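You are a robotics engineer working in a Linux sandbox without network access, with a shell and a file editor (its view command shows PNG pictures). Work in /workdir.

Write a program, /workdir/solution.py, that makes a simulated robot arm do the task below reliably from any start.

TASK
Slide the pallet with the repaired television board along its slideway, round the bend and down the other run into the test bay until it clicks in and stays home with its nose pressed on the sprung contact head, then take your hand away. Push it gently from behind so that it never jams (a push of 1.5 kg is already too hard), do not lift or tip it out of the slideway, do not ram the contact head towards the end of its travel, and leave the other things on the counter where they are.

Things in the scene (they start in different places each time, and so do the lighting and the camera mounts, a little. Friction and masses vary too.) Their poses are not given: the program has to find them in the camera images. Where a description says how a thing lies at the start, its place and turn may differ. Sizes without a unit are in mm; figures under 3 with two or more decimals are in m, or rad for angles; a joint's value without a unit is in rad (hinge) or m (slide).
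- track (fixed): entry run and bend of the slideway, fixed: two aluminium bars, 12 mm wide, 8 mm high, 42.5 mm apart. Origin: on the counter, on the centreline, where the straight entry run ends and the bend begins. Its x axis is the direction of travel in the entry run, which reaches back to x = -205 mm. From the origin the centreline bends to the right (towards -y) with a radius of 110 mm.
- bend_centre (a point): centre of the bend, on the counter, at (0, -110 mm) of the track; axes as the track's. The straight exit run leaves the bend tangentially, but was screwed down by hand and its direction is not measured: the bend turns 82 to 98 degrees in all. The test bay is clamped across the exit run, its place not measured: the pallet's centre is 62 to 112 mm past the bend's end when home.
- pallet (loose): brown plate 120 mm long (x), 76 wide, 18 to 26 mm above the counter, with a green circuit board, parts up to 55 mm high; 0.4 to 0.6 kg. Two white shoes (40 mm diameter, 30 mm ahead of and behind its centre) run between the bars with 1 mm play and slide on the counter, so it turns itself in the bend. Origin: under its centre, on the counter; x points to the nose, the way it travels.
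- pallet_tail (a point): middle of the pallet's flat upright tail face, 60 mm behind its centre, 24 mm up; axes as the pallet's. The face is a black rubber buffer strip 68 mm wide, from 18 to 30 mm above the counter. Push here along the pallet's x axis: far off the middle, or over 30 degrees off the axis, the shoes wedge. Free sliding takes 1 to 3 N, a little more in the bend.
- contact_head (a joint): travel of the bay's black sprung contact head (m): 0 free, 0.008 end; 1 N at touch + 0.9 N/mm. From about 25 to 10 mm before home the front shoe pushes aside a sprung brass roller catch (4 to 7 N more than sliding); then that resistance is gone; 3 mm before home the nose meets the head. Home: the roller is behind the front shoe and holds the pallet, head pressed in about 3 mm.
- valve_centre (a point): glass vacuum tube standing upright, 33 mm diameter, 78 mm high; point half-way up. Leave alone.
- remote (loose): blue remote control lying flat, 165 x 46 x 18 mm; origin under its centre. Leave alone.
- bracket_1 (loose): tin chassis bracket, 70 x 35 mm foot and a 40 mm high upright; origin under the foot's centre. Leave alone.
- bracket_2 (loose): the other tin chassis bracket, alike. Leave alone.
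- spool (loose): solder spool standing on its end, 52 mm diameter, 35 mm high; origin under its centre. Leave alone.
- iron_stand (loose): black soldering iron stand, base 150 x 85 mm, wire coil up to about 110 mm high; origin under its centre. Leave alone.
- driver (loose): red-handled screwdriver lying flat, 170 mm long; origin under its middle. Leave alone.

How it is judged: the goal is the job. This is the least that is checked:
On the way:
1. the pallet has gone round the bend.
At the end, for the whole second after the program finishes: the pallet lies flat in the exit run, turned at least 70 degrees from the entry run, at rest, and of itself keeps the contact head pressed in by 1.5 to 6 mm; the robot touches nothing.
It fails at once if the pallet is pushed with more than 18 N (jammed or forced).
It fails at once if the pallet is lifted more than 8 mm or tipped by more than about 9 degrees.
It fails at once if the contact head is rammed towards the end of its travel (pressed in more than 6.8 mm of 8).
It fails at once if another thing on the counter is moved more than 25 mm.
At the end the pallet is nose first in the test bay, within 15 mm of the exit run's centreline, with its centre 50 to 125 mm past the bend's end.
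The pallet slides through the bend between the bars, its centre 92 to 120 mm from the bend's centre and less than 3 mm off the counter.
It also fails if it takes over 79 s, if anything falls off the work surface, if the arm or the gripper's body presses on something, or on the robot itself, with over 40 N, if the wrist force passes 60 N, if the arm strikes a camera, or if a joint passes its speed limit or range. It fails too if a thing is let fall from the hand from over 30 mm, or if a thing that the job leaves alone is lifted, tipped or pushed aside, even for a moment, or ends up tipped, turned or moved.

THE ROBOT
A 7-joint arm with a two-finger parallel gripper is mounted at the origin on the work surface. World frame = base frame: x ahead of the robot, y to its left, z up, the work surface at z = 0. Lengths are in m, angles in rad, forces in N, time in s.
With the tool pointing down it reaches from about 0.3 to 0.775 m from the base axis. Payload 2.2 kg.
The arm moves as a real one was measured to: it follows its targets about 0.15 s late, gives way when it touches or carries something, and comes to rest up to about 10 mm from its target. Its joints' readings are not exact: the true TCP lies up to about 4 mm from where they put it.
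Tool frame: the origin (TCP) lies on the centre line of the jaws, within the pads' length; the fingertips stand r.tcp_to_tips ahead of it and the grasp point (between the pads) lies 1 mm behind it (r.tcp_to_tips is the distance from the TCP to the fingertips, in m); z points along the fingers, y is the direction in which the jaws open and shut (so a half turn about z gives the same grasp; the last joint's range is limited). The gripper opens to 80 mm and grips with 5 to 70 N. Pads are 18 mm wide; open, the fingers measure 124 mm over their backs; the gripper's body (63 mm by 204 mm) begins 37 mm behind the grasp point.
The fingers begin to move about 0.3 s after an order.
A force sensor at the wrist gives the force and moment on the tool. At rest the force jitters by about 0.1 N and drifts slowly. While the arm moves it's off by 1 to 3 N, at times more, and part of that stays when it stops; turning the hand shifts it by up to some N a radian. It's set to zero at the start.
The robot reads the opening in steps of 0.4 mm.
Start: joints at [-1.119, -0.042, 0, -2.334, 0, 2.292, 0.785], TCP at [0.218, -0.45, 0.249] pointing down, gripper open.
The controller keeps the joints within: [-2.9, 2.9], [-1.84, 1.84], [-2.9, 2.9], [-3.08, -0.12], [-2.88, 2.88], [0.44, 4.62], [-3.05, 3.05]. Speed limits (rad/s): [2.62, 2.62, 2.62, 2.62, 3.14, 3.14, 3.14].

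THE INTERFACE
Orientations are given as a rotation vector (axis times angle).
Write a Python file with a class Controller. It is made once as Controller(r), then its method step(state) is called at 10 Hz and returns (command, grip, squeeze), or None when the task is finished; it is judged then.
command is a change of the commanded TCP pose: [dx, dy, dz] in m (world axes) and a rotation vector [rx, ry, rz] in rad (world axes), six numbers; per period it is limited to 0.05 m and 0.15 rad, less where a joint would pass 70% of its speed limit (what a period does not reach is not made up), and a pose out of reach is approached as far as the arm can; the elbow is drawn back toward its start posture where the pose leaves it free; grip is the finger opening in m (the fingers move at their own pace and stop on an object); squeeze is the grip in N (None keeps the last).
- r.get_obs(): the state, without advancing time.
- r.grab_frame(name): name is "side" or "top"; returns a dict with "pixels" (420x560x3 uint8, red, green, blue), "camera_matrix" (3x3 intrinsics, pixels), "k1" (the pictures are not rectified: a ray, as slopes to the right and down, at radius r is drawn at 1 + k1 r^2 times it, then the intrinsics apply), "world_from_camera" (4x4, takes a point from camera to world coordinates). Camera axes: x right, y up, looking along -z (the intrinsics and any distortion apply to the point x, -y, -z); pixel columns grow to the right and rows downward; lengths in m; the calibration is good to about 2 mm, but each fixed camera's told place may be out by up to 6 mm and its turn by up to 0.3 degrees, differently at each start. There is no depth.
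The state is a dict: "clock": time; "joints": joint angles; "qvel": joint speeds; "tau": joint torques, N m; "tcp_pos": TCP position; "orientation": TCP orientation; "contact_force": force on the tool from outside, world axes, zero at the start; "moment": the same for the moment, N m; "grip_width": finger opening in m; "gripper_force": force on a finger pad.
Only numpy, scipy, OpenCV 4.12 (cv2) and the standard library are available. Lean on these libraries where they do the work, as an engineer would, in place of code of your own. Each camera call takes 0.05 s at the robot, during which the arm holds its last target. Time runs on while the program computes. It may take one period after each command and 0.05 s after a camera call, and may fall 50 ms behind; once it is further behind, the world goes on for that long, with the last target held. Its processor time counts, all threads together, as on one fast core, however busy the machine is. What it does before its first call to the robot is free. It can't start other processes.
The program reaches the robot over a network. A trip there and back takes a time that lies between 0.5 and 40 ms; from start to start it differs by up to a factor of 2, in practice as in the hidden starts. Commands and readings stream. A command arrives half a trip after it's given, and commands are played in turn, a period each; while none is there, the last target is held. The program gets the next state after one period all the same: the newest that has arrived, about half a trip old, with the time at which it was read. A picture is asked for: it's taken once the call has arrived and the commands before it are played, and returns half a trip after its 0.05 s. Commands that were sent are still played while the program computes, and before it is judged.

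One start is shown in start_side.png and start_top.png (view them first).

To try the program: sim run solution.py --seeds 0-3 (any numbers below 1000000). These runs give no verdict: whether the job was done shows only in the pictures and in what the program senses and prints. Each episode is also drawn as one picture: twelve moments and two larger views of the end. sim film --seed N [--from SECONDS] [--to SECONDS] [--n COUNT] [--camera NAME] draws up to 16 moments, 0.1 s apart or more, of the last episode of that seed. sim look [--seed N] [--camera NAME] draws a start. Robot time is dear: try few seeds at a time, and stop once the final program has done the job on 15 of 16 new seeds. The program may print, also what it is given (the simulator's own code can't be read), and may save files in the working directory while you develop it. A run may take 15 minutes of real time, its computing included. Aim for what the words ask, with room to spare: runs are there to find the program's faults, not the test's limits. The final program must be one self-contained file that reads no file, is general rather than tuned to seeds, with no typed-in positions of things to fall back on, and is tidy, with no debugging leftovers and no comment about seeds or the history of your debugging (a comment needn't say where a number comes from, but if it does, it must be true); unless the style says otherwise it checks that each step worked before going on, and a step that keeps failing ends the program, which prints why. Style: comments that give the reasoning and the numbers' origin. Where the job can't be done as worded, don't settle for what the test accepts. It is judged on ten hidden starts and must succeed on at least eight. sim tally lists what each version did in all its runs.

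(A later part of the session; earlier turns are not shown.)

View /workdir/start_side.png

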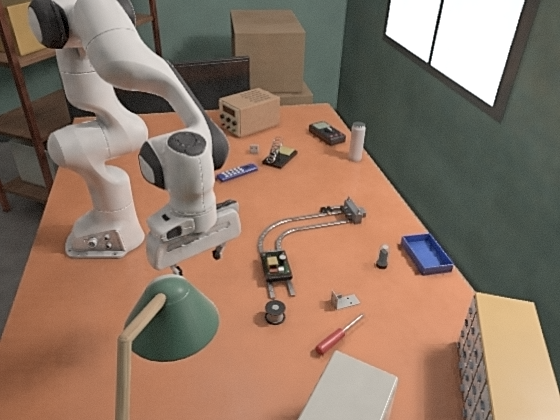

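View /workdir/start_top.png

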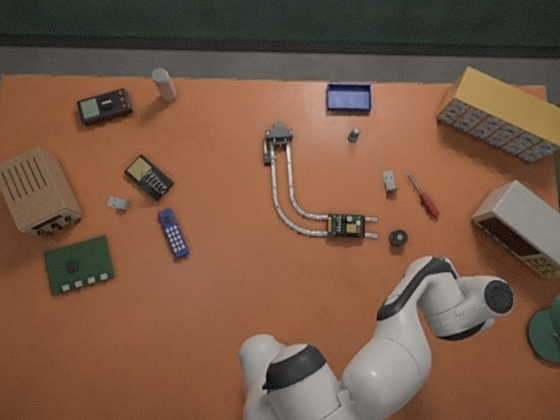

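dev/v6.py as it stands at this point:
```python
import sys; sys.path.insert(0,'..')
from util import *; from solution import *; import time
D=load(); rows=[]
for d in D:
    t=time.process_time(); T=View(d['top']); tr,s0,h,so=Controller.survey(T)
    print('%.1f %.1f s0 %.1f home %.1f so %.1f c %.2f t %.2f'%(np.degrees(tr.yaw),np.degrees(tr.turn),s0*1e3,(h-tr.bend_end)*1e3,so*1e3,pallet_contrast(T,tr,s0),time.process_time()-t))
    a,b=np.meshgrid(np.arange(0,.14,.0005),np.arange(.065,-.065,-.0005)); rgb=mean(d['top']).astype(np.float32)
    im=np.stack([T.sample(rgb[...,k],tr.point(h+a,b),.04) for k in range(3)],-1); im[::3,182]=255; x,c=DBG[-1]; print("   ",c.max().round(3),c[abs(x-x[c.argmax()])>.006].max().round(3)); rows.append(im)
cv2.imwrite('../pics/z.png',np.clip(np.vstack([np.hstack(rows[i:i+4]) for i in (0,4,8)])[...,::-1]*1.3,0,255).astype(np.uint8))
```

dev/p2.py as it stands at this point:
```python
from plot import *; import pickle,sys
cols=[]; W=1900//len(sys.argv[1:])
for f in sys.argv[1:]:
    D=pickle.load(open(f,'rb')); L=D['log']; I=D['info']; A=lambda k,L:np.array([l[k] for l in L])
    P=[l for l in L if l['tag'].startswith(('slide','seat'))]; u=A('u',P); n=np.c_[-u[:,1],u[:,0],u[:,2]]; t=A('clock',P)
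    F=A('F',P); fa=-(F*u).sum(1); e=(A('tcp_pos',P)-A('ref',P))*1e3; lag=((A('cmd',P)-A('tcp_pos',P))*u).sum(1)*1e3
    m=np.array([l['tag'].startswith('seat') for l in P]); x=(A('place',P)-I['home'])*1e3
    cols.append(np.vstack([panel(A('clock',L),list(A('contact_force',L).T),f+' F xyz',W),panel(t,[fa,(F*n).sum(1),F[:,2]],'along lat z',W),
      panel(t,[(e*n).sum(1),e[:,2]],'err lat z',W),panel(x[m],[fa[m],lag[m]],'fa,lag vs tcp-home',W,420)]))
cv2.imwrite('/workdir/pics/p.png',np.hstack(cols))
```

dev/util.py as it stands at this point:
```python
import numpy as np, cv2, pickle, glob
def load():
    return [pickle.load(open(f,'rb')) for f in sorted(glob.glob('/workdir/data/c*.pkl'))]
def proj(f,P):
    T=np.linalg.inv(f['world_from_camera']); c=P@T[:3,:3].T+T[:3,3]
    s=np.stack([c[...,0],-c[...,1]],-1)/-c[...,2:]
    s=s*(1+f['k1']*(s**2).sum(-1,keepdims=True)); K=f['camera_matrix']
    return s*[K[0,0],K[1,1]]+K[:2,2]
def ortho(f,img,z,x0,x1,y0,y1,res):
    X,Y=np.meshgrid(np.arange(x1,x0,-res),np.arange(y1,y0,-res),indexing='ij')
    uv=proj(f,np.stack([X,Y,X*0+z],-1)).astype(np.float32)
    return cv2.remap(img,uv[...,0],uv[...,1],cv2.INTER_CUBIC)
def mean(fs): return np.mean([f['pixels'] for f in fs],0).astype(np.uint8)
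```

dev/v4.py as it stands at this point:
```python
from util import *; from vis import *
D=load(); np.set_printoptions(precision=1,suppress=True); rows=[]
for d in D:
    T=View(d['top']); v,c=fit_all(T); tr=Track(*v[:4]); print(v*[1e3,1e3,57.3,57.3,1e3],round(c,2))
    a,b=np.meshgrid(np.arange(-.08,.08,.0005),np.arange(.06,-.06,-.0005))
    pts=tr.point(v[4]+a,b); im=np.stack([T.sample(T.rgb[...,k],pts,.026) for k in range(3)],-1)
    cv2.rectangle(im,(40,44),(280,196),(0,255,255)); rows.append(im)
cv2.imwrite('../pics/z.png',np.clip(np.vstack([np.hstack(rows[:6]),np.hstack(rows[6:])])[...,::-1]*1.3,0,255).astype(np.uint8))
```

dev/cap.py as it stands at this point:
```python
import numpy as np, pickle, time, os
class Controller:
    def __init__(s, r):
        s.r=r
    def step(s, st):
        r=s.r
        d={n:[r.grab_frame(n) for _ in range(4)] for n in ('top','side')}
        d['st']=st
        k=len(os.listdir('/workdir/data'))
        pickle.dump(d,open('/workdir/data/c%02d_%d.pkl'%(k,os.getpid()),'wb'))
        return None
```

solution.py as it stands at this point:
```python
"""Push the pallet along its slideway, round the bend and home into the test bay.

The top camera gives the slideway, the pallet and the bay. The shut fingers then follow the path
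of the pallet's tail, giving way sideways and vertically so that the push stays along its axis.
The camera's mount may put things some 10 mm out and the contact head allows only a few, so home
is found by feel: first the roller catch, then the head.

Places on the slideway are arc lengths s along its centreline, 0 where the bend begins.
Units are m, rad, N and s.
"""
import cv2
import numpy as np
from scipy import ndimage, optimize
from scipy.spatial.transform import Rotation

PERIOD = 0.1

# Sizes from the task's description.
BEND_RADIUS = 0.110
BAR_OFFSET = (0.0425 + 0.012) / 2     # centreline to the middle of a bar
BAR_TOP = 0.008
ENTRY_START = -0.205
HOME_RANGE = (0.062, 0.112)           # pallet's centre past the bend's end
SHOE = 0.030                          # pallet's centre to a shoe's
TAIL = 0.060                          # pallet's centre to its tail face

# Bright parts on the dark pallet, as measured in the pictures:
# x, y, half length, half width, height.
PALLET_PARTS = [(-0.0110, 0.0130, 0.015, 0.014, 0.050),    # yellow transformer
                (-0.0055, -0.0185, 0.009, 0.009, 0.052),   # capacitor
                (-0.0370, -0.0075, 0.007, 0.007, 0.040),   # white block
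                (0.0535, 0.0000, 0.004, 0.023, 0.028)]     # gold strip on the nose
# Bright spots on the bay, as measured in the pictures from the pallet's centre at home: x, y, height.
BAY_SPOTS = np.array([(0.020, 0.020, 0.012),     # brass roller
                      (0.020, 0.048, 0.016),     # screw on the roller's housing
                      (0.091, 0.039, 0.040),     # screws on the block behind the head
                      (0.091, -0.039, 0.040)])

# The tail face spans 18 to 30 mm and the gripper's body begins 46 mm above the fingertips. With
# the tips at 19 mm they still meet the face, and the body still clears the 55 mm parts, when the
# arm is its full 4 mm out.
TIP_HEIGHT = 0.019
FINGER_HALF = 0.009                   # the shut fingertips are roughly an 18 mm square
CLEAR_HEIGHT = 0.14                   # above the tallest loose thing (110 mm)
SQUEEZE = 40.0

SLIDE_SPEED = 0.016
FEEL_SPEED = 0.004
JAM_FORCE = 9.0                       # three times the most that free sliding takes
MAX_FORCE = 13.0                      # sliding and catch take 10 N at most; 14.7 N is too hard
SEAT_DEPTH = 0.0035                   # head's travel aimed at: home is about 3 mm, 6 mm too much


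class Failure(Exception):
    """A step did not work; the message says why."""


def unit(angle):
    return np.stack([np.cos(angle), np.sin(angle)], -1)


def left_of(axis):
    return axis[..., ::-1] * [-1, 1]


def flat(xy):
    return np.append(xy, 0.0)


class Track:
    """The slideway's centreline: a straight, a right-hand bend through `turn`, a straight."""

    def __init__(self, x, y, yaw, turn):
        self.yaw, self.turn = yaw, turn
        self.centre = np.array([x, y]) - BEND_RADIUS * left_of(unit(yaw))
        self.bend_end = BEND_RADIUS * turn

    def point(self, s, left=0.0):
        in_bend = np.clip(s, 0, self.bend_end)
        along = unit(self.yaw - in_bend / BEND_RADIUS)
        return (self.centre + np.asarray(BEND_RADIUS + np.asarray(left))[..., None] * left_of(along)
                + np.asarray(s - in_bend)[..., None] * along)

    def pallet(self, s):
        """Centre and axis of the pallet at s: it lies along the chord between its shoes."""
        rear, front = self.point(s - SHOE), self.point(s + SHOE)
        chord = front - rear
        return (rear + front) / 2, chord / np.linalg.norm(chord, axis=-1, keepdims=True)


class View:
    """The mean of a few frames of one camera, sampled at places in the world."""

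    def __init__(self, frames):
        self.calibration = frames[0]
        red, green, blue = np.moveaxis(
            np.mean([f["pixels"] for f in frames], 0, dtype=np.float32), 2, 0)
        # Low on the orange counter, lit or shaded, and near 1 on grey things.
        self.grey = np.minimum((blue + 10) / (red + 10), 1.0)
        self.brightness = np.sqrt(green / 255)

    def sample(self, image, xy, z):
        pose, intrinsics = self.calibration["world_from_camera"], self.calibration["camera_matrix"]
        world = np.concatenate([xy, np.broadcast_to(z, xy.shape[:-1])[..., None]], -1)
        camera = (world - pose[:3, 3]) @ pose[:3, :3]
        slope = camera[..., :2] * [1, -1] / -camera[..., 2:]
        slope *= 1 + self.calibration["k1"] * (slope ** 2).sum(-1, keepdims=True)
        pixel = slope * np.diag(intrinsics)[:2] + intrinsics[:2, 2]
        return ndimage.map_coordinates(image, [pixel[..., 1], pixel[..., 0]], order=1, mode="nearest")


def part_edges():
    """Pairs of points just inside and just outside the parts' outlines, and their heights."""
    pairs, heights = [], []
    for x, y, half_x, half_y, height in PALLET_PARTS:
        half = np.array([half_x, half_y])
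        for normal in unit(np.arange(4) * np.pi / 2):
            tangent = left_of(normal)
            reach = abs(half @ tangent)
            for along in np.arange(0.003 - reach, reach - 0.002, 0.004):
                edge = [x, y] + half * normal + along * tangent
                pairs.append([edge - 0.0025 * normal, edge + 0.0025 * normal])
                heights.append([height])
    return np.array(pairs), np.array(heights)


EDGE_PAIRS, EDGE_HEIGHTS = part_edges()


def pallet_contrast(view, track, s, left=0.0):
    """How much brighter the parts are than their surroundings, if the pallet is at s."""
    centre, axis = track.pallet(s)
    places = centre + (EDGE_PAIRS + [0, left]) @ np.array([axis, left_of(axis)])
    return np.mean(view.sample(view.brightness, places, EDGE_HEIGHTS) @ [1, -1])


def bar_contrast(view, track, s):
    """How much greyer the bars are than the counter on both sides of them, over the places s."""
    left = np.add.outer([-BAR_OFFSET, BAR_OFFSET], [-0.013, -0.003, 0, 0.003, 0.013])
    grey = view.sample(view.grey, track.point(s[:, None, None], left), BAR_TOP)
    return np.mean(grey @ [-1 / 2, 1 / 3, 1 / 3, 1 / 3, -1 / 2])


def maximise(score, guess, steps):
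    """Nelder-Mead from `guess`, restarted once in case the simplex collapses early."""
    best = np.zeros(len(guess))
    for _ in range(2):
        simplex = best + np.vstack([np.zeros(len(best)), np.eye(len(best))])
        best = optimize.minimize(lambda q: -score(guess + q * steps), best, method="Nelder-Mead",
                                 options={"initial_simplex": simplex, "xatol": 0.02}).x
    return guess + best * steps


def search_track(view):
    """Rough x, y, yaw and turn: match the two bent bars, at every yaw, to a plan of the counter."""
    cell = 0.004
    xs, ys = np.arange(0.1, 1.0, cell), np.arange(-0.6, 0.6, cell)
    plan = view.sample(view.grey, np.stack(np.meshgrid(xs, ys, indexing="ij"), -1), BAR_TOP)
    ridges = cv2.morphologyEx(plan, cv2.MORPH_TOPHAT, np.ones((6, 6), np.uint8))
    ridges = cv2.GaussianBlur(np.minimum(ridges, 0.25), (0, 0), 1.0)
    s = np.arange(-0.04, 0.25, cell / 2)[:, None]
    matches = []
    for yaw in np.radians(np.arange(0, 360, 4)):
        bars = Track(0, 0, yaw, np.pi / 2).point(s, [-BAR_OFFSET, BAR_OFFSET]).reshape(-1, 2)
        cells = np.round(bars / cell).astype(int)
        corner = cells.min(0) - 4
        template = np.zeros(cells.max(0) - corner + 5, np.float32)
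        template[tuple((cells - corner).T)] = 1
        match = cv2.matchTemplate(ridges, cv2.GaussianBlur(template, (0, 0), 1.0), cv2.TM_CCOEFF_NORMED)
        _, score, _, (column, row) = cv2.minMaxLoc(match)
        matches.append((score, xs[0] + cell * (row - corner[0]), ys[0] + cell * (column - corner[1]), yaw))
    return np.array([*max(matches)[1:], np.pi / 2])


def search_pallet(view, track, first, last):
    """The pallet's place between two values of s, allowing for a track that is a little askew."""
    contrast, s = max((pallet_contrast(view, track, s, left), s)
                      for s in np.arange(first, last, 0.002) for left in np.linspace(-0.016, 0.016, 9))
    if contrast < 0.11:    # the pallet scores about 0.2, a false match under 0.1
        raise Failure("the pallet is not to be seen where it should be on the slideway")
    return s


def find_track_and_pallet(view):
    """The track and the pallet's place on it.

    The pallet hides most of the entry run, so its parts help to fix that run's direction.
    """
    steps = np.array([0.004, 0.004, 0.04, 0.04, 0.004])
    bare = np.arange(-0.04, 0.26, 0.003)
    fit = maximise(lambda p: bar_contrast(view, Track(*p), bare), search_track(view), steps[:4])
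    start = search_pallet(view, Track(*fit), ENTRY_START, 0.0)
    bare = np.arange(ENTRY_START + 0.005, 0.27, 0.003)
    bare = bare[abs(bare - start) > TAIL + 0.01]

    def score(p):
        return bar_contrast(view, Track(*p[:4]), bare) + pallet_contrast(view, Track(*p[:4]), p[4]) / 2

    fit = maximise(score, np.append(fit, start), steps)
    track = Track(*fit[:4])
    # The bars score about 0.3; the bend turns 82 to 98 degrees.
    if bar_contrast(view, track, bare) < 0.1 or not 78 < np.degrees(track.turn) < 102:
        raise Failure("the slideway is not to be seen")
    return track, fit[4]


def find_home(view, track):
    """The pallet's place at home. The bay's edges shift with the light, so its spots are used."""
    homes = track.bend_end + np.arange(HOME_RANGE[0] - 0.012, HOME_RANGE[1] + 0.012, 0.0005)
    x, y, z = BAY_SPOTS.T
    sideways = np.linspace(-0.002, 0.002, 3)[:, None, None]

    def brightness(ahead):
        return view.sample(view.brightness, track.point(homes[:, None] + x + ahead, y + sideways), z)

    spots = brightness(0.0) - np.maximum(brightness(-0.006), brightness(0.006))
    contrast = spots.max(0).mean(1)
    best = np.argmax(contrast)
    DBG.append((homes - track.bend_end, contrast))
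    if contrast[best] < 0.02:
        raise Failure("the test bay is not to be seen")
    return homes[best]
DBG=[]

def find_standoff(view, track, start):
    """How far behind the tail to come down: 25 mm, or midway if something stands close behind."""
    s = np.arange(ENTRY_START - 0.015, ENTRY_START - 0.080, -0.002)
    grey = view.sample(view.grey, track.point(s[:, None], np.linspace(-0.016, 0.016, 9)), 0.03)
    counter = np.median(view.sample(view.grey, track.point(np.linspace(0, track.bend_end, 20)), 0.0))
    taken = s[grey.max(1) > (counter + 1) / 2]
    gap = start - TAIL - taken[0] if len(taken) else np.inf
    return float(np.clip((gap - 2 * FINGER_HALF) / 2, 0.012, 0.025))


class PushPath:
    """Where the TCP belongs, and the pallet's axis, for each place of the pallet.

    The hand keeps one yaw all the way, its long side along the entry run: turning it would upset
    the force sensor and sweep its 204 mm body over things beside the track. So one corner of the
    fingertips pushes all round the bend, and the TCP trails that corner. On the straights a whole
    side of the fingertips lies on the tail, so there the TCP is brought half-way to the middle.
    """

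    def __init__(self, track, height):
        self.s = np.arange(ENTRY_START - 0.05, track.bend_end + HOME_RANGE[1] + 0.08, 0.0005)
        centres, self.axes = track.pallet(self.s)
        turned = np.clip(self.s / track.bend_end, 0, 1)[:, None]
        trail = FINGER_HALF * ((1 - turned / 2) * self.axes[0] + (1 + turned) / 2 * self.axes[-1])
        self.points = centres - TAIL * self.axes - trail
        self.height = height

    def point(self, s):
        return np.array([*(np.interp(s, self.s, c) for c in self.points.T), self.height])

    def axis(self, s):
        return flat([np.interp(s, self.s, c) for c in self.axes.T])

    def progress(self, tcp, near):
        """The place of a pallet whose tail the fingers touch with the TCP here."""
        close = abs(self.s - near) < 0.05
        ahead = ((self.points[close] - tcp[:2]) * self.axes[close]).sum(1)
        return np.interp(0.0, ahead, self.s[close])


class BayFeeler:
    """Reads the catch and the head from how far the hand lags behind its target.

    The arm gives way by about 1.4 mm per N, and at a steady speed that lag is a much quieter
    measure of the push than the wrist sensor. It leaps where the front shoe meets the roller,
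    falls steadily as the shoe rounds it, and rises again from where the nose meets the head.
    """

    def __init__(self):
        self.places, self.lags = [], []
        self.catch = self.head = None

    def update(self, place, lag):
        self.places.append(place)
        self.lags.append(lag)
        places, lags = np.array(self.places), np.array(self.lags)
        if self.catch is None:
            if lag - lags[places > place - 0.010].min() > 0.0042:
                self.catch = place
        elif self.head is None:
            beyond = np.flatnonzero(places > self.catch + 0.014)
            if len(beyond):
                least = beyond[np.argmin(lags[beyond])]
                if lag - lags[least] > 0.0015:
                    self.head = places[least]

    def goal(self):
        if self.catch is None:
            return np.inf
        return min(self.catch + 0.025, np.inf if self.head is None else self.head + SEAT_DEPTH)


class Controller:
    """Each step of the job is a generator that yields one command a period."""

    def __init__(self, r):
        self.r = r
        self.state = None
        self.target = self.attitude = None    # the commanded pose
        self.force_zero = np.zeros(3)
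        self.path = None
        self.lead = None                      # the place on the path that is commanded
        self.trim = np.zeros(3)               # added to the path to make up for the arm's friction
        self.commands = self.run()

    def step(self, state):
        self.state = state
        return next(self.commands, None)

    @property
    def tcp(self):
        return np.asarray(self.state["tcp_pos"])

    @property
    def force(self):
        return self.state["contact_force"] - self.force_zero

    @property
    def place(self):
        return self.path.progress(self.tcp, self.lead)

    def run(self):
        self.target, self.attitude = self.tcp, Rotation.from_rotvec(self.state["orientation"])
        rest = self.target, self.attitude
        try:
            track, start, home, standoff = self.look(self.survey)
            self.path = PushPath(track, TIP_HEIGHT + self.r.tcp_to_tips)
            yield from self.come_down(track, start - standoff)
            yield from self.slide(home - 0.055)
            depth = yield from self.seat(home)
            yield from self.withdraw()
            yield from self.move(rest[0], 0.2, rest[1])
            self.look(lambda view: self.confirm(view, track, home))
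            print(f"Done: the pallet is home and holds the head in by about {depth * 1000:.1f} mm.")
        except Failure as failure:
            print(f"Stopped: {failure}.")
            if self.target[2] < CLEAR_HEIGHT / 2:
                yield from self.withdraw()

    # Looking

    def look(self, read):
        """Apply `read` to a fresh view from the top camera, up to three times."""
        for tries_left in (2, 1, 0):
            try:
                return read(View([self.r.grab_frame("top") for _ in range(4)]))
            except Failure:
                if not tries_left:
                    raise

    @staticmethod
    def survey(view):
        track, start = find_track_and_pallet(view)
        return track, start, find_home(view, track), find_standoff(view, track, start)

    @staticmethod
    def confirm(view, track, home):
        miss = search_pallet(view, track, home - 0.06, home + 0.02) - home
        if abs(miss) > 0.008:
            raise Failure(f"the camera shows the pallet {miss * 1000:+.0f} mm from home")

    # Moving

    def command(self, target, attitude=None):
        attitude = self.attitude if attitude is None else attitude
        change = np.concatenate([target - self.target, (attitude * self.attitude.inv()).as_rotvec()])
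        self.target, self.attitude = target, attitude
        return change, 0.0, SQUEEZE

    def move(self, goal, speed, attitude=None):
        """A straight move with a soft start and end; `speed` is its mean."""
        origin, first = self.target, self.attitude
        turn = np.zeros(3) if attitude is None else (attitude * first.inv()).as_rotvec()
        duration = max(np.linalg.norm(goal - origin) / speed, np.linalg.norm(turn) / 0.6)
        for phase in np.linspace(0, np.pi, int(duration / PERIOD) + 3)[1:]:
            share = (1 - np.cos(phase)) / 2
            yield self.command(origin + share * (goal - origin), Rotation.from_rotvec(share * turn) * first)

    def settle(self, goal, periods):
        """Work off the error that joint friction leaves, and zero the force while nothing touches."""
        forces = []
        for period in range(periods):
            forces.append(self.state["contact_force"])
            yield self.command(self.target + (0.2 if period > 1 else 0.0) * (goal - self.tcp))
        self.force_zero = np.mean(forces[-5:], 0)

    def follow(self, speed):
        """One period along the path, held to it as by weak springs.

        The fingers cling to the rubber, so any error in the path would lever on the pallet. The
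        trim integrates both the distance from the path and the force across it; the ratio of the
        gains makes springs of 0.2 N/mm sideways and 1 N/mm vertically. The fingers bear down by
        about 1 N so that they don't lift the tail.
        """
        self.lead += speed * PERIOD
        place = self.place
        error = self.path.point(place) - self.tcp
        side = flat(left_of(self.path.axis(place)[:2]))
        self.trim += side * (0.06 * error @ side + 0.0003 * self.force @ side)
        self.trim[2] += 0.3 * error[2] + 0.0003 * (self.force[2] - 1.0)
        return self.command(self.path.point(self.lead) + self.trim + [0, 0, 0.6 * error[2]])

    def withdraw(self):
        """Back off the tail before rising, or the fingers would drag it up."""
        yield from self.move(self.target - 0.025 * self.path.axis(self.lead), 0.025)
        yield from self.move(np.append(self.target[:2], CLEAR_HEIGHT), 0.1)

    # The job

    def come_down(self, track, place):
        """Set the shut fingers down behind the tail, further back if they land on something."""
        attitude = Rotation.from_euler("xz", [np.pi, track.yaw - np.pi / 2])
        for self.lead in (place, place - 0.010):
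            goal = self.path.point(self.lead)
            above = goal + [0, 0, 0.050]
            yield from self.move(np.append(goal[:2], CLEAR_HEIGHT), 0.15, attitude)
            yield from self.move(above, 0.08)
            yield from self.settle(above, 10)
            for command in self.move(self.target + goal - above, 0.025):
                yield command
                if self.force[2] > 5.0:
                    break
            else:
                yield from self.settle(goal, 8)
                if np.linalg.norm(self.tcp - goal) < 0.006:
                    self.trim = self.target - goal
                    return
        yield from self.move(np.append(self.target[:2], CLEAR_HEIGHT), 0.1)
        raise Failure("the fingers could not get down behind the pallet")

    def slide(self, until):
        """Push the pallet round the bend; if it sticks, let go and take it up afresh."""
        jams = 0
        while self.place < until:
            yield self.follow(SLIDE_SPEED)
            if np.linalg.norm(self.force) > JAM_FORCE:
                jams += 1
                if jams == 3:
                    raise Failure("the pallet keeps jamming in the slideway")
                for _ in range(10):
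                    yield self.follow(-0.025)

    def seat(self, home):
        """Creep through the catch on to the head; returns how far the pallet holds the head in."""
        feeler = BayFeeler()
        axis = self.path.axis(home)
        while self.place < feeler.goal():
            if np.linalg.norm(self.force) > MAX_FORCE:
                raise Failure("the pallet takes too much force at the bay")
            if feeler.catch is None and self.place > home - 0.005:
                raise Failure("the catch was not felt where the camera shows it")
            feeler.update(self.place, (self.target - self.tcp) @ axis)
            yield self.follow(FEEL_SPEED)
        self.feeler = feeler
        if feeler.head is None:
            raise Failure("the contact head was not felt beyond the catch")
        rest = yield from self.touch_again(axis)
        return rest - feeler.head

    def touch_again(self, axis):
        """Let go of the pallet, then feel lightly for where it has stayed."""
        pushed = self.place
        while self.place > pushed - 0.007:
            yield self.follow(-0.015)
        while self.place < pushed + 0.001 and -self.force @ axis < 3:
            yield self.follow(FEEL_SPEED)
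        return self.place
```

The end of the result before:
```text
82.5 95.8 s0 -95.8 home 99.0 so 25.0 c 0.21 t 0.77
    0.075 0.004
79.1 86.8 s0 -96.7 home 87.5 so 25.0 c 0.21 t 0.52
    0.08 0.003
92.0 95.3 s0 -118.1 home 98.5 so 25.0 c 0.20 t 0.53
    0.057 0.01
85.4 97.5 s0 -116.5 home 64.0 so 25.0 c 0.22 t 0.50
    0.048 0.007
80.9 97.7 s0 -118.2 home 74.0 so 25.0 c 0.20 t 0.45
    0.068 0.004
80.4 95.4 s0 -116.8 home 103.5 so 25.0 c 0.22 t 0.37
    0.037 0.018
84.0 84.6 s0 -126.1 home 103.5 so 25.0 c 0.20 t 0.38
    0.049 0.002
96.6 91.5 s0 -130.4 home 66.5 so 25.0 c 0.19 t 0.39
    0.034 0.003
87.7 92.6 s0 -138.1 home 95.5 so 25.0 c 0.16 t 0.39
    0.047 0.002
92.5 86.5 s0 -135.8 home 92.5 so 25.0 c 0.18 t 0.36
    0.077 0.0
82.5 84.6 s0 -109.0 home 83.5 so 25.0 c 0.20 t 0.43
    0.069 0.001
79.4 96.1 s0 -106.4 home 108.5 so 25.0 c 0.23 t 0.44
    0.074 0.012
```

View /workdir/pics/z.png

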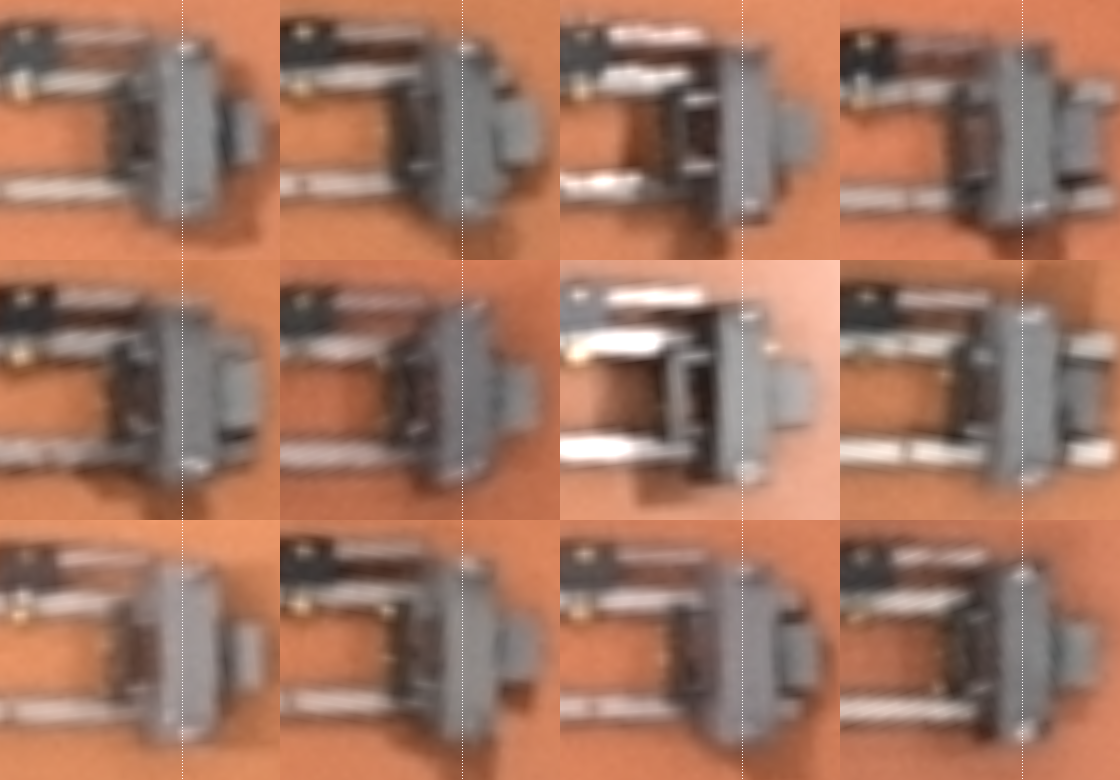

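```bash
cd /workdir; python3 - <<'E'
s=open('solution.py').read()
s=s.replace("(0.091, 0.039","(0.093, 0.039").replace("(0.091, -0.039","(0.093, -0.039")
a=s.index("def find_home"); b=s.index("def find_standoff")
s=s[:a]+'''def find_home(view, track):
    """The pallet's place at home. The bay's edges shift with the light, so its spots are used."""
    homes = track.bend_end + np.arange(HOME_RANGE[0] - 0.012, HOME_RANGE[1] + 0.012, 0.0005)
    x, y, z = BAY_SPOTS.T
    sideways = np.linspace(-0.002, 0.002, 3)[:, None, None]

    def at_spots(image, ahead):
        return view.sample(image, track.point(homes[:, None] + x + ahead, y + sideways), z)

    behind, on, ahead = (at_spots(view.brightness, shift) for shift in (-0.006, 0.0, 0.006))
    contrast = (on - np.maximum(behind, ahead)).max(0).mean(1)
    # The screws sit on grey things, which rules out chance specks on the counter.
    best = np.argmax(contrast + 0.1 * at_spots(view.grey, 0.0).mean((0, 2)))
    if contrast[best] < 0.012:    # the bay scores 0.03 to 0.09
        raise Failure("the test bay is not to be seen")
    return homes[best]


'''+s[b:]
open('solution.py','w').write(s)
E
cd dev; sed -i 's/x,c=DBG.*round(3)); rows/rows/' v6.py; python3 v6.py | cut -c1-40; mkdir -p ../old; mv ../logs/* ../old; cd ..; cat solution.py dev/tail.py > dev/t.py; sim run dev/t.py --seeds 0-3; cd dev; python3 p2.py ../logs/*.pkl
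```

View /workdir/pics/p.png

```text
82.5 95.8 s0 -95.8 home 98.0 so 25.0 c 0
79.1 86.8 s0 -96.7 home 87.0 so 25.0 c 0
92.0 95.3 s0 -118.1 home 99.0 so 25.0 c 
85.4 97.5 s0 -116.5 home 64.0 so 25.0 c 
80.9 97.7 s0 -118.2 home 73.5 so 25.0 c 
80.4 95.4 s0 -116.8 home 103.5 so 25.0 c
84.0 84.6 s0 -126.1 home 102.5 so 25.0 c
96.6 91.5 s0 -130.4 home 66.5 so 25.0 c 
87.7 92.6 s0 -138.1 home 95.0 so 25.0 c 
92.5 86.5 s0 -135.8 home 92.5 so 25.0 c 
82.5 84.6 s0 -109.0 home 83.5 so 25.0 c 
79.4 96.1 s0 -106.4 home 107.0 so 25.0 c
seed 0: ran (55.21 s, 0.81 s of it while the program computed)
  peaks (forces smoothed over 0.04 s; joint_speed as a share of its limit): {'wrist_N': 8.22, 'joint_speed': 0.15}
  printed:
    Done: the pallet is home and holds the head in by about 4.1 mm.
    seen-home 2.0 contrast 0.21
    log 856
seed 1: ran (62.13 s, 0.69 s of it while the program computed)
  peaks (forces smoothed over 0.04 s; joint_speed as a share of its limit): {'wrist_N': 8.14, 'joint_speed': 0.17}
  printed:
    Done: the pallet is home and holds the head in by about 3.8 mm.
    seen-home 2.4 contrast 0.19
    log 982
seed 2: ran (45.59 s, 0.81 s of it while the program computed)
  peaks (forces smoothed over 0.04 s; joint_speed as a share of its limit): {'wrist_N': 9.72, 'joint_speed': 0.12}
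  printed:
    Stopped: the contact head was not felt beyond the catch.
    log 996
seed 3: ran (58.89 s, 0.64 s of it while the program computed)
  peaks (forces smoothed over 0.04 s; joint_speed as a share of its limit): {'wrist_N': 8.71, 'joint_speed': 0.17}
  printed:
    Done: the pallet is home and holds the head in by about 7.9 mm.
    seen-home -1.2 contrast 0.21
    log 954
seed 0 drawn, picture: /workdir/pics/film_18_0.png
seed 1 drawn, picture: /workdir/pics/film_18_1.png
seed 2 drawn, picture: /workdir/pics/film_18_2.png
seed 3 drawn, picture: /workdir/pics/film_18_3.png
4 run
```

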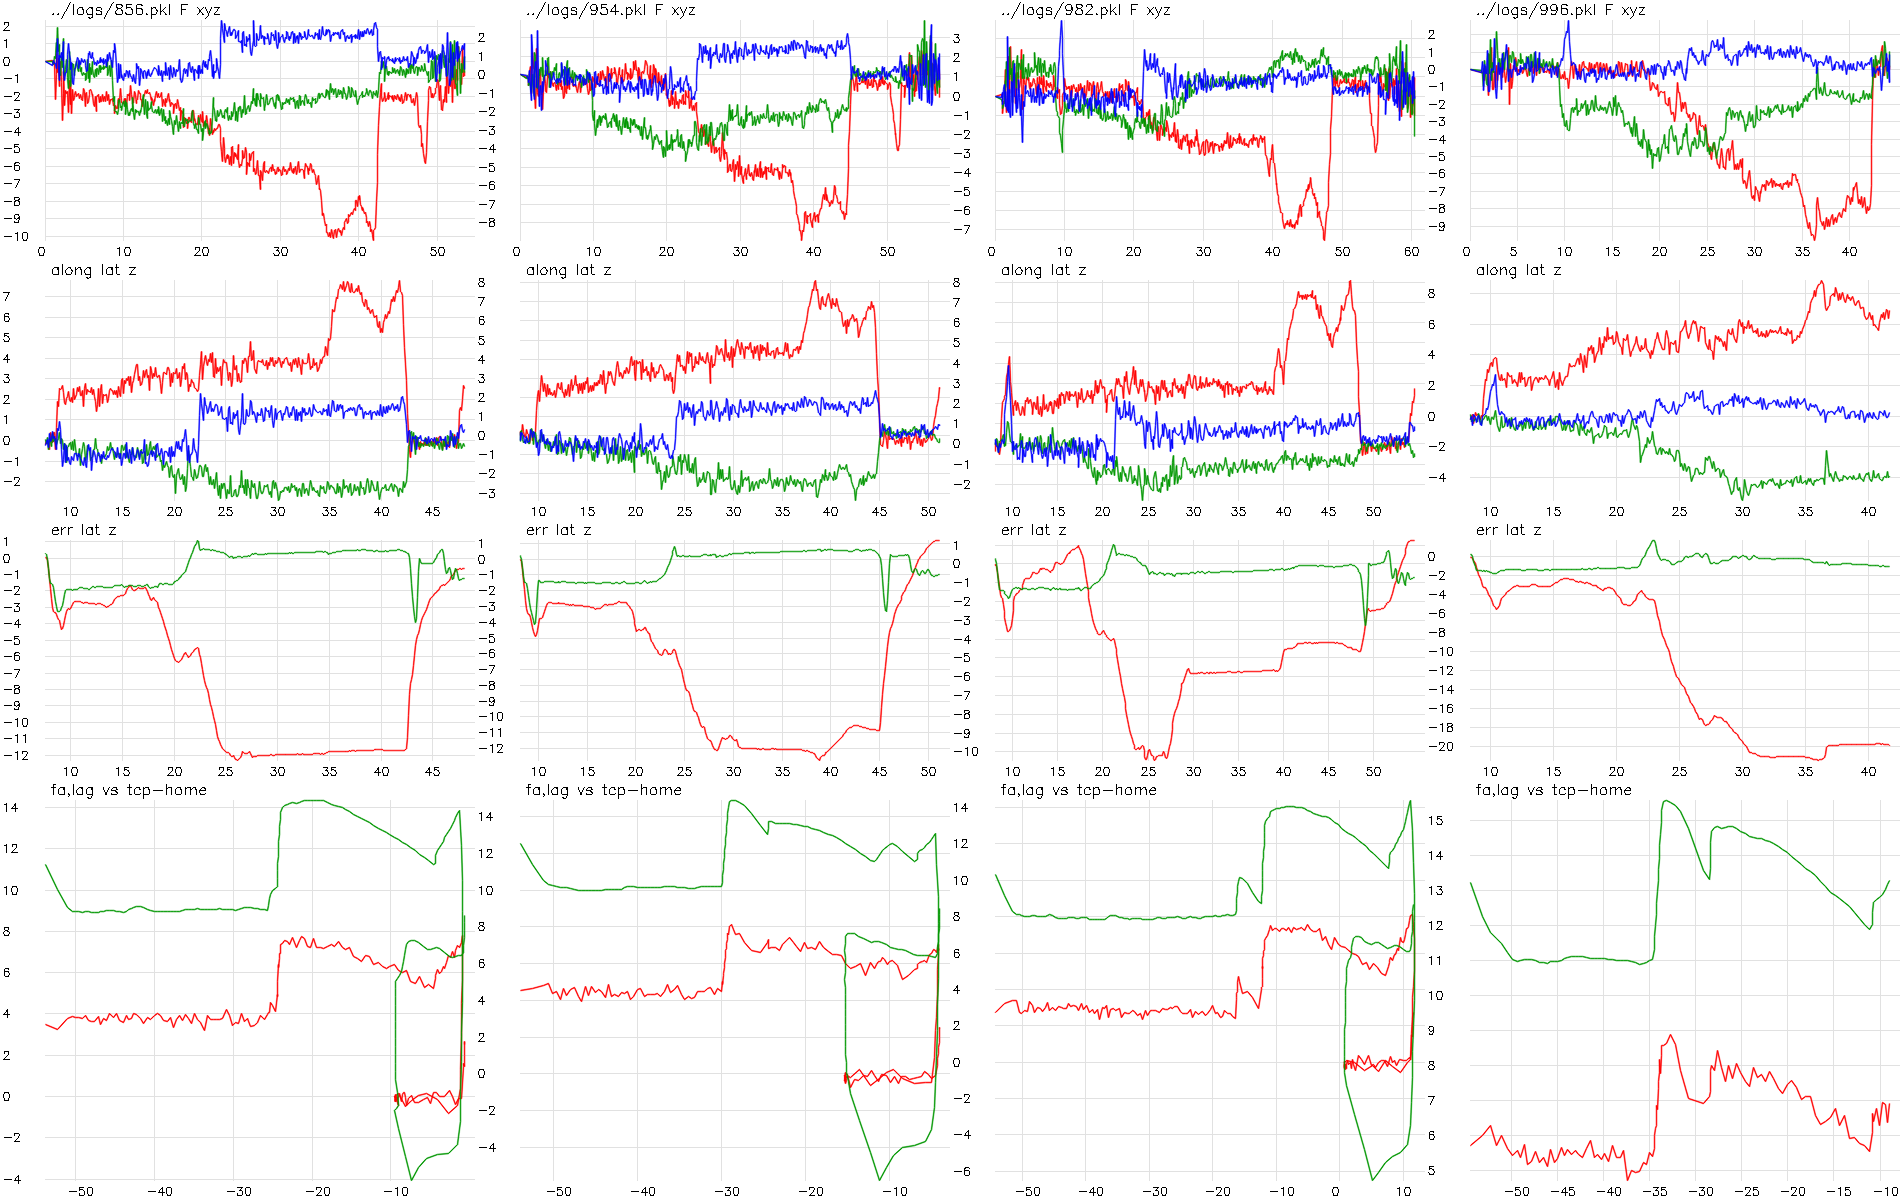

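```bash
cd /workdir/dev; cat > q1.py <<'E'
import pickle,glob,numpy as np
for f in sorted(glob.glob('../logs/*.pkl')):
    D=pickle.load(open(f,'rb')); I=D['info']; P=[l for l in D['log'] if l['tag'].startswith('slide')]
    print(f,np.degrees(I['track'][2:]).round(1),round(I['home']*1e3))
    print(' '.join('%.1f:%.1f'%((l['place']-I['start'])*1e3,-l['F']@l['u']) for l in P[:30]))
    t={}
    for l in D['log']: t.setdefault(l['tag'].split('/')[0],l['clock'])
    print({k:round(v,1) for k,v in t.items()})
E
python3 q1.py; cd ..; sim film --seed 2 --from 8 --to 36 --n 6
```

```text
../logs/856.pkl [79.1 86.7] 253
-25.1:-0.2 -25.1:-0.0 -24.6:-0.1 -23.2:-0.2 -21.7:-0.4 -20.3:0.4 -19.1:0.1 -18.0:-0.1 -16.6:0.4 -15.1:0.4 -13.7:-0.5 -12.3:0.6 -11.0:1.9 -10.9:1.6 -10.8:2.5 -10.3:2.5 -8.7:2.5 -6.6:2.7 -4.6:2.3 -2.9:1.8 -1.4:1.8 0.2:2.1 1.7:2.1 3.2:2.4 4.8:2.0 6.4:1.9 8.0:2.1 9.6:1.8 11.2:2.5 12.7:2.0
{'come_down': 0.0, 'slide': 7.5, 'seat': 27.8, 'withdraw': 48.2, 'move': 50.7, '': 53.5}
../logs/954.pkl [92.  95.3] 282
-25.1:0.0 -25.1:0.2 -24.6:0.0 -23.4:0.6 -21.8:0.2 -20.5:-0.0 -19.3:-0.1 -18.2:0.3 -16.8:0.1 -15.3:0.1 -13.8:-0.4 -12.4:-0.1 -11.1:0.3 -9.8:-0.2 -8.5:0.1 -7.2:0.1 -5.9:0.2 -5.4:1.3 -5.0:2.1 -4.1:2.3 -2.5:1.8 -1.0:2.5 0.2:3.2 1.6:2.8 3.4:2.3 5.2:2.7 6.8:2.4 8.4:2.1 10.0:2.7 11.6:2.2
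{'come_down': 0.0, 'slide': 8.1, 'seat': 31.5, 'withdraw': 51.3, 'move': 53.8, '': 57.2}
../logs/982.pkl [82.5 95.7] 282
-25.2:-0.4 -25.1:-0.0 -24.7:0.1 -23.3:-0.0 -21.6:-0.3 -20.0:-0.5 -18.7:-0.2 -18.3:1.3 -18.1:2.1 -17.4:2.2 -16.0:2.3 -14.4:2.3 -13.2:2.4 -12.2:3.3 -11.1:3.5 -10.6:3.9 -9.9:4.3 -8.0:3.1 -5.2:2.5 -2.5:2.0 -0.3:1.4 1.4:1.9 2.9:1.9 4.4:2.1 6.1:1.6 7.7:2.1 9.4:1.8 11.0:1.5 12.7:1.4 14.2:1.5
{'come_down': 0.0, 'slide': 8.1, 'seat': 29.9, 'withdraw': 54.6, 'move': 57.0, '': 60.5}
../logs/996.pkl [80.9 97.7] 261
-25.0:-0.2 -25.0:-0.0 -24.5:0.1 -23.1:-0.5 -21.3:0.2 -19.6:0.1 -18.2:0.1 -16.8:0.1 -15.4:-0.2 -14.0:0.0 -12.6:-0.0 -11.8:1.2 -11.7:2.4 -11.4:2.3 -10.3:3.0 -8.9:2.8 -7.5:3.4 -6.4:3.5 -5.2:3.2 -3.9:3.7 -2.6:3.9 -1.3:3.8 0.5:3.0 2.7:2.4 4.8:2.4 6.8:2.7 8.5:2.3 10.1:2.5 11.7:2.3 13.4:1.9
{'come_down': 0.0, 'slide': 8.4, 'seat': 30.3, 'withdraw': 41.8, '': 44.3}
picture: /workdir/pics/part_0_2.png
```

View /workdir/pics/part_0_2.png

```bash
cd /workdir; sed -i "s/for n in ('top','side')}/for n in ('top',)}/" dev/cap.py; sim run dev/cap.py --seeds 12-47 >/dev/null; cd dev; cat > v7.py <<'E'
import sys; sys.path.insert(0,'..')
from util import *; from solution import *; import time
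print({round(l['grip_width'],4) for l in pickle.load(open('../logs/856.pkl','rb'))['log'][60:]})
D=load(); rows=[]
for d in D:
    T=View(d['top'])
    try: tr,s0,h,so=Controller.survey(T)
    except Failure as e: print(e); continue
    print('%.0f %.0f %.1f %.1f s0 %.1f home %.1f so %.1f c %.2f'%(*tr.point(0.)*1e3,np.degrees(tr.yaw),np.degrees(tr.turn),s0*1e3,(h-tr.bend_end)*1e3,so*1e3,pallet_contrast(T,tr,s0)))
    rgb=mean(d['top']).astype(np.float32)
    a,b=np.meshgrid(np.arange(-.18,.07,.001),np.arange(.075,-.075,-.001))
    im=np.stack([T.sample(rgb[...,k],tr.point(s0+a,b),.026) for k in range(3)],-1); cv2.rectangle(im,(120,37),(240,113),(0,255,255)); cv2.rectangle(im,(56,68),(100,88),(0,255,0))
    a,b=np.meshgrid(np.arange(0,.12,.001),np.arange(.075,-.075,-.001))
    i2=np.stack([T.sample(rgb[...,k],tr.point(h+a,b),.04) for k in range(3)],-1); i2[::3,93]=255; rows.append(np.hstack([im,i2]))
rows+=[rows[0]*0]*(-len(rows)%5)
cv2.imwrite('../pics/z.png',np.clip(np.vstack([np.hstack(rows[i:i+5]) for i in range(0,len(rows),5)])[...,::-1]*1.3,0,255).astype(np.uint8))
E
python3 v7.py
```

View /workdir/pics/z.png

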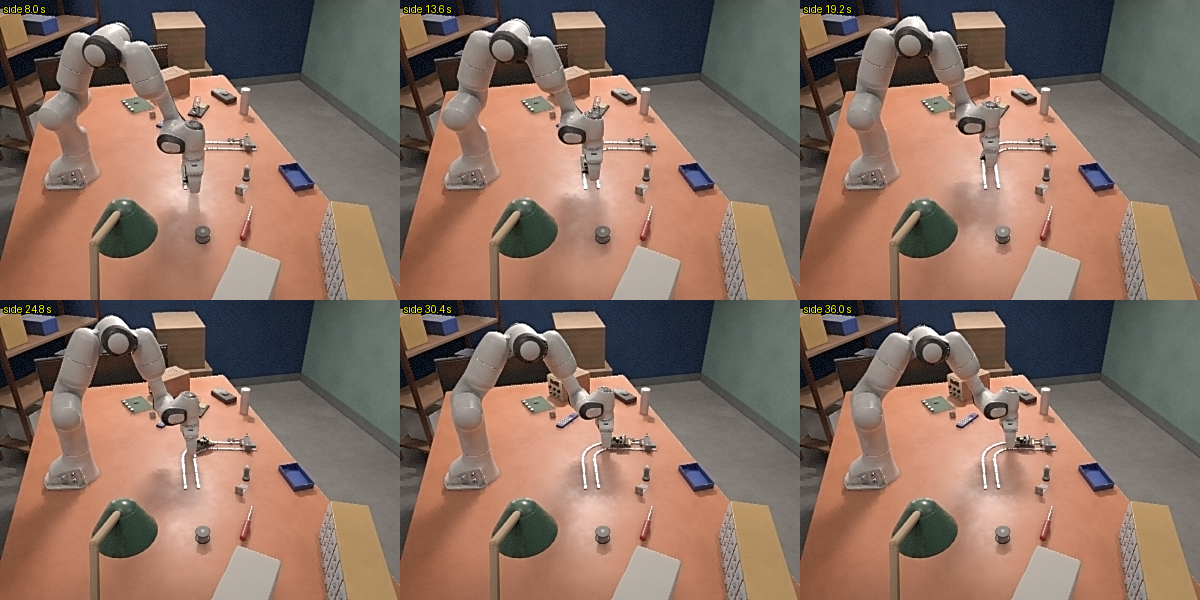

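```text
{0.0004}
425 -18 82.5 95.8 s0 -95.8 home 98.0 so 25.0 c 0.21
434 -144 79.1 86.8 s0 -96.7 home 87.0 so 25.0 c 0.21
466 -46 92.0 95.3 s0 -118.1 home 99.0 so 25.0 c 0.20
478 131 85.4 97.5 s0 -116.5 home 64.0 so 25.0 c 0.22
480 -3 80.9 97.7 s0 -118.2 home 73.5 so 25.0 c 0.20
478 47 80.4 95.4 s0 -116.8 home 103.5 so 25.0 c 0.22
480 -27 84.0 84.6 s0 -126.1 home 102.5 so 25.0 c 0.20
467 47 96.6 91.5 s0 -130.4 home 66.5 so 25.0 c 0.19
467 -23 87.7 92.6 s0 -138.1 home 95.0 so 25.0 c 0.16
508 -118 92.5 86.5 s0 -135.8 home 92.5 so 25.0 c 0.18
507 -82 82.5 84.6 s0 -109.0 home 83.5 so 25.0 c 0.20
415 -69 79.4 96.1 s0 -106.4 home 107.0 so 25.0 c 0.23
436 -116 88.6 89.2 s0 -92.8 home 78.0 so 25.0 c 0.18
457 43 84.7 98.5 s0 -135.9 home 105.5 so 25.0 c 0.18
the pallet is not to be seen where it should be on the slideway
420 84 98.6 86.2 s0 -106.0 home 85.5 so 25.0 c 0.23
452 -69 86.9 84.5 s0 -130.9 home 63.5 so 25.0 c 0.22
480 -125 93.1 85.1 s0 -127.5 home 76.5 so 25.0 c 0.18
445 -19 80.7 88.3 s0 -92.8 home 85.0 so 25.0 c 0.21
428 -101 80.5 91.0 s0 -106.6 home 86.0 so 25.0 c 0.21
the pallet is not to be seen where it should be on the slideway
459 -22 74.4 89.9 s0 -102.7 home 111.0 so 25.0 c 0.03
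412 -124 93.7 84.2 s0 -115.0 home 66.0 so 25.0 c 0.22
488 -39 80.9 94.4 s0 -136.2 home 97.5 so 25.0 c 0.21
434 -91 82.1 89.0 s0 -107.8 home 94.0 so 25.0 c 0.02
442 -112 87.4 85.5 s0 -119.7 home 67.5 so 25.0 c 0.19
420 -38 95.0 95.3 s0 -90.4 home 87.0 so 25.0 c 0.14
427 -123 86.1 94.2 s0 -96.5 home 78.5 so 25.0 c 0.21
458 -32 79.8 82.4 s0 -97.8 home 89.0 so 25.0 c 0.22
447 -34 92.4 96.9 s0 -94.2 home 78.5 so 25.0 c 0.21
431 -1 84.9 91.5 s0 -89.8 home 62.5 so 25.0 c 0.22
467 -56 83.8 97.6 s0 -117.9 home 82.5 so 25.0 c 0.23
431 5 91.6 95.6 s0 -101.2 home 100.5 so 25.0 c 0.20
482 46 81.1 86.1 s0 -100.9 home 85.0 so 25.0 c 0.22
475 -28 94.0 83.8 s0 -100.2 home 87.5 so 25.0 c 0.17
410 -107 100.6 83.6 s0 -90.7 home 102.0 so 25.0 c 0.19
425 -50 87.9 83.5 s0 -106.7 home 75.0 so 25.0 c 0.18
443 -81 95.0 97.6 s0 -127.5 home 68.0 so 25.0 c 0.19
474 -20 101.3 94.7 s0 -123.1 home 98.0 so 25.0 c 0.22
416 -141 93.2 89.9 s0 -101.4 home 84.5 so 25.0 c 0.19
409 -98 80.3 93.7 s0 -106.4 home 86.5 so 25.0 c 0.19
477 6 98.0 88.1 s0 -121.5 home 81.0 so 25.0 c 0.20
434 -139 94.5 85.0 s0 -107.2 home 69.5 so 25.0 c 0.18
428 99 85.9 88.1 s0 -110.1 home 70.0 so 25.0 c 0.21
427 -41 92.7 84.1 s0 -108.3 home 95.0 so 25.0 c 0.02
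466 76 97.9 88.5 s0 -101.7 home 82.0 so 25.0 c 0.22
507 -7 81.1 83.5 s0 -111.9 home 91.0 so 25.0 c 0.22
500 -150 93.4 85.8 s0 -98.2 home 85.5 so 25.0 c 0.19
```

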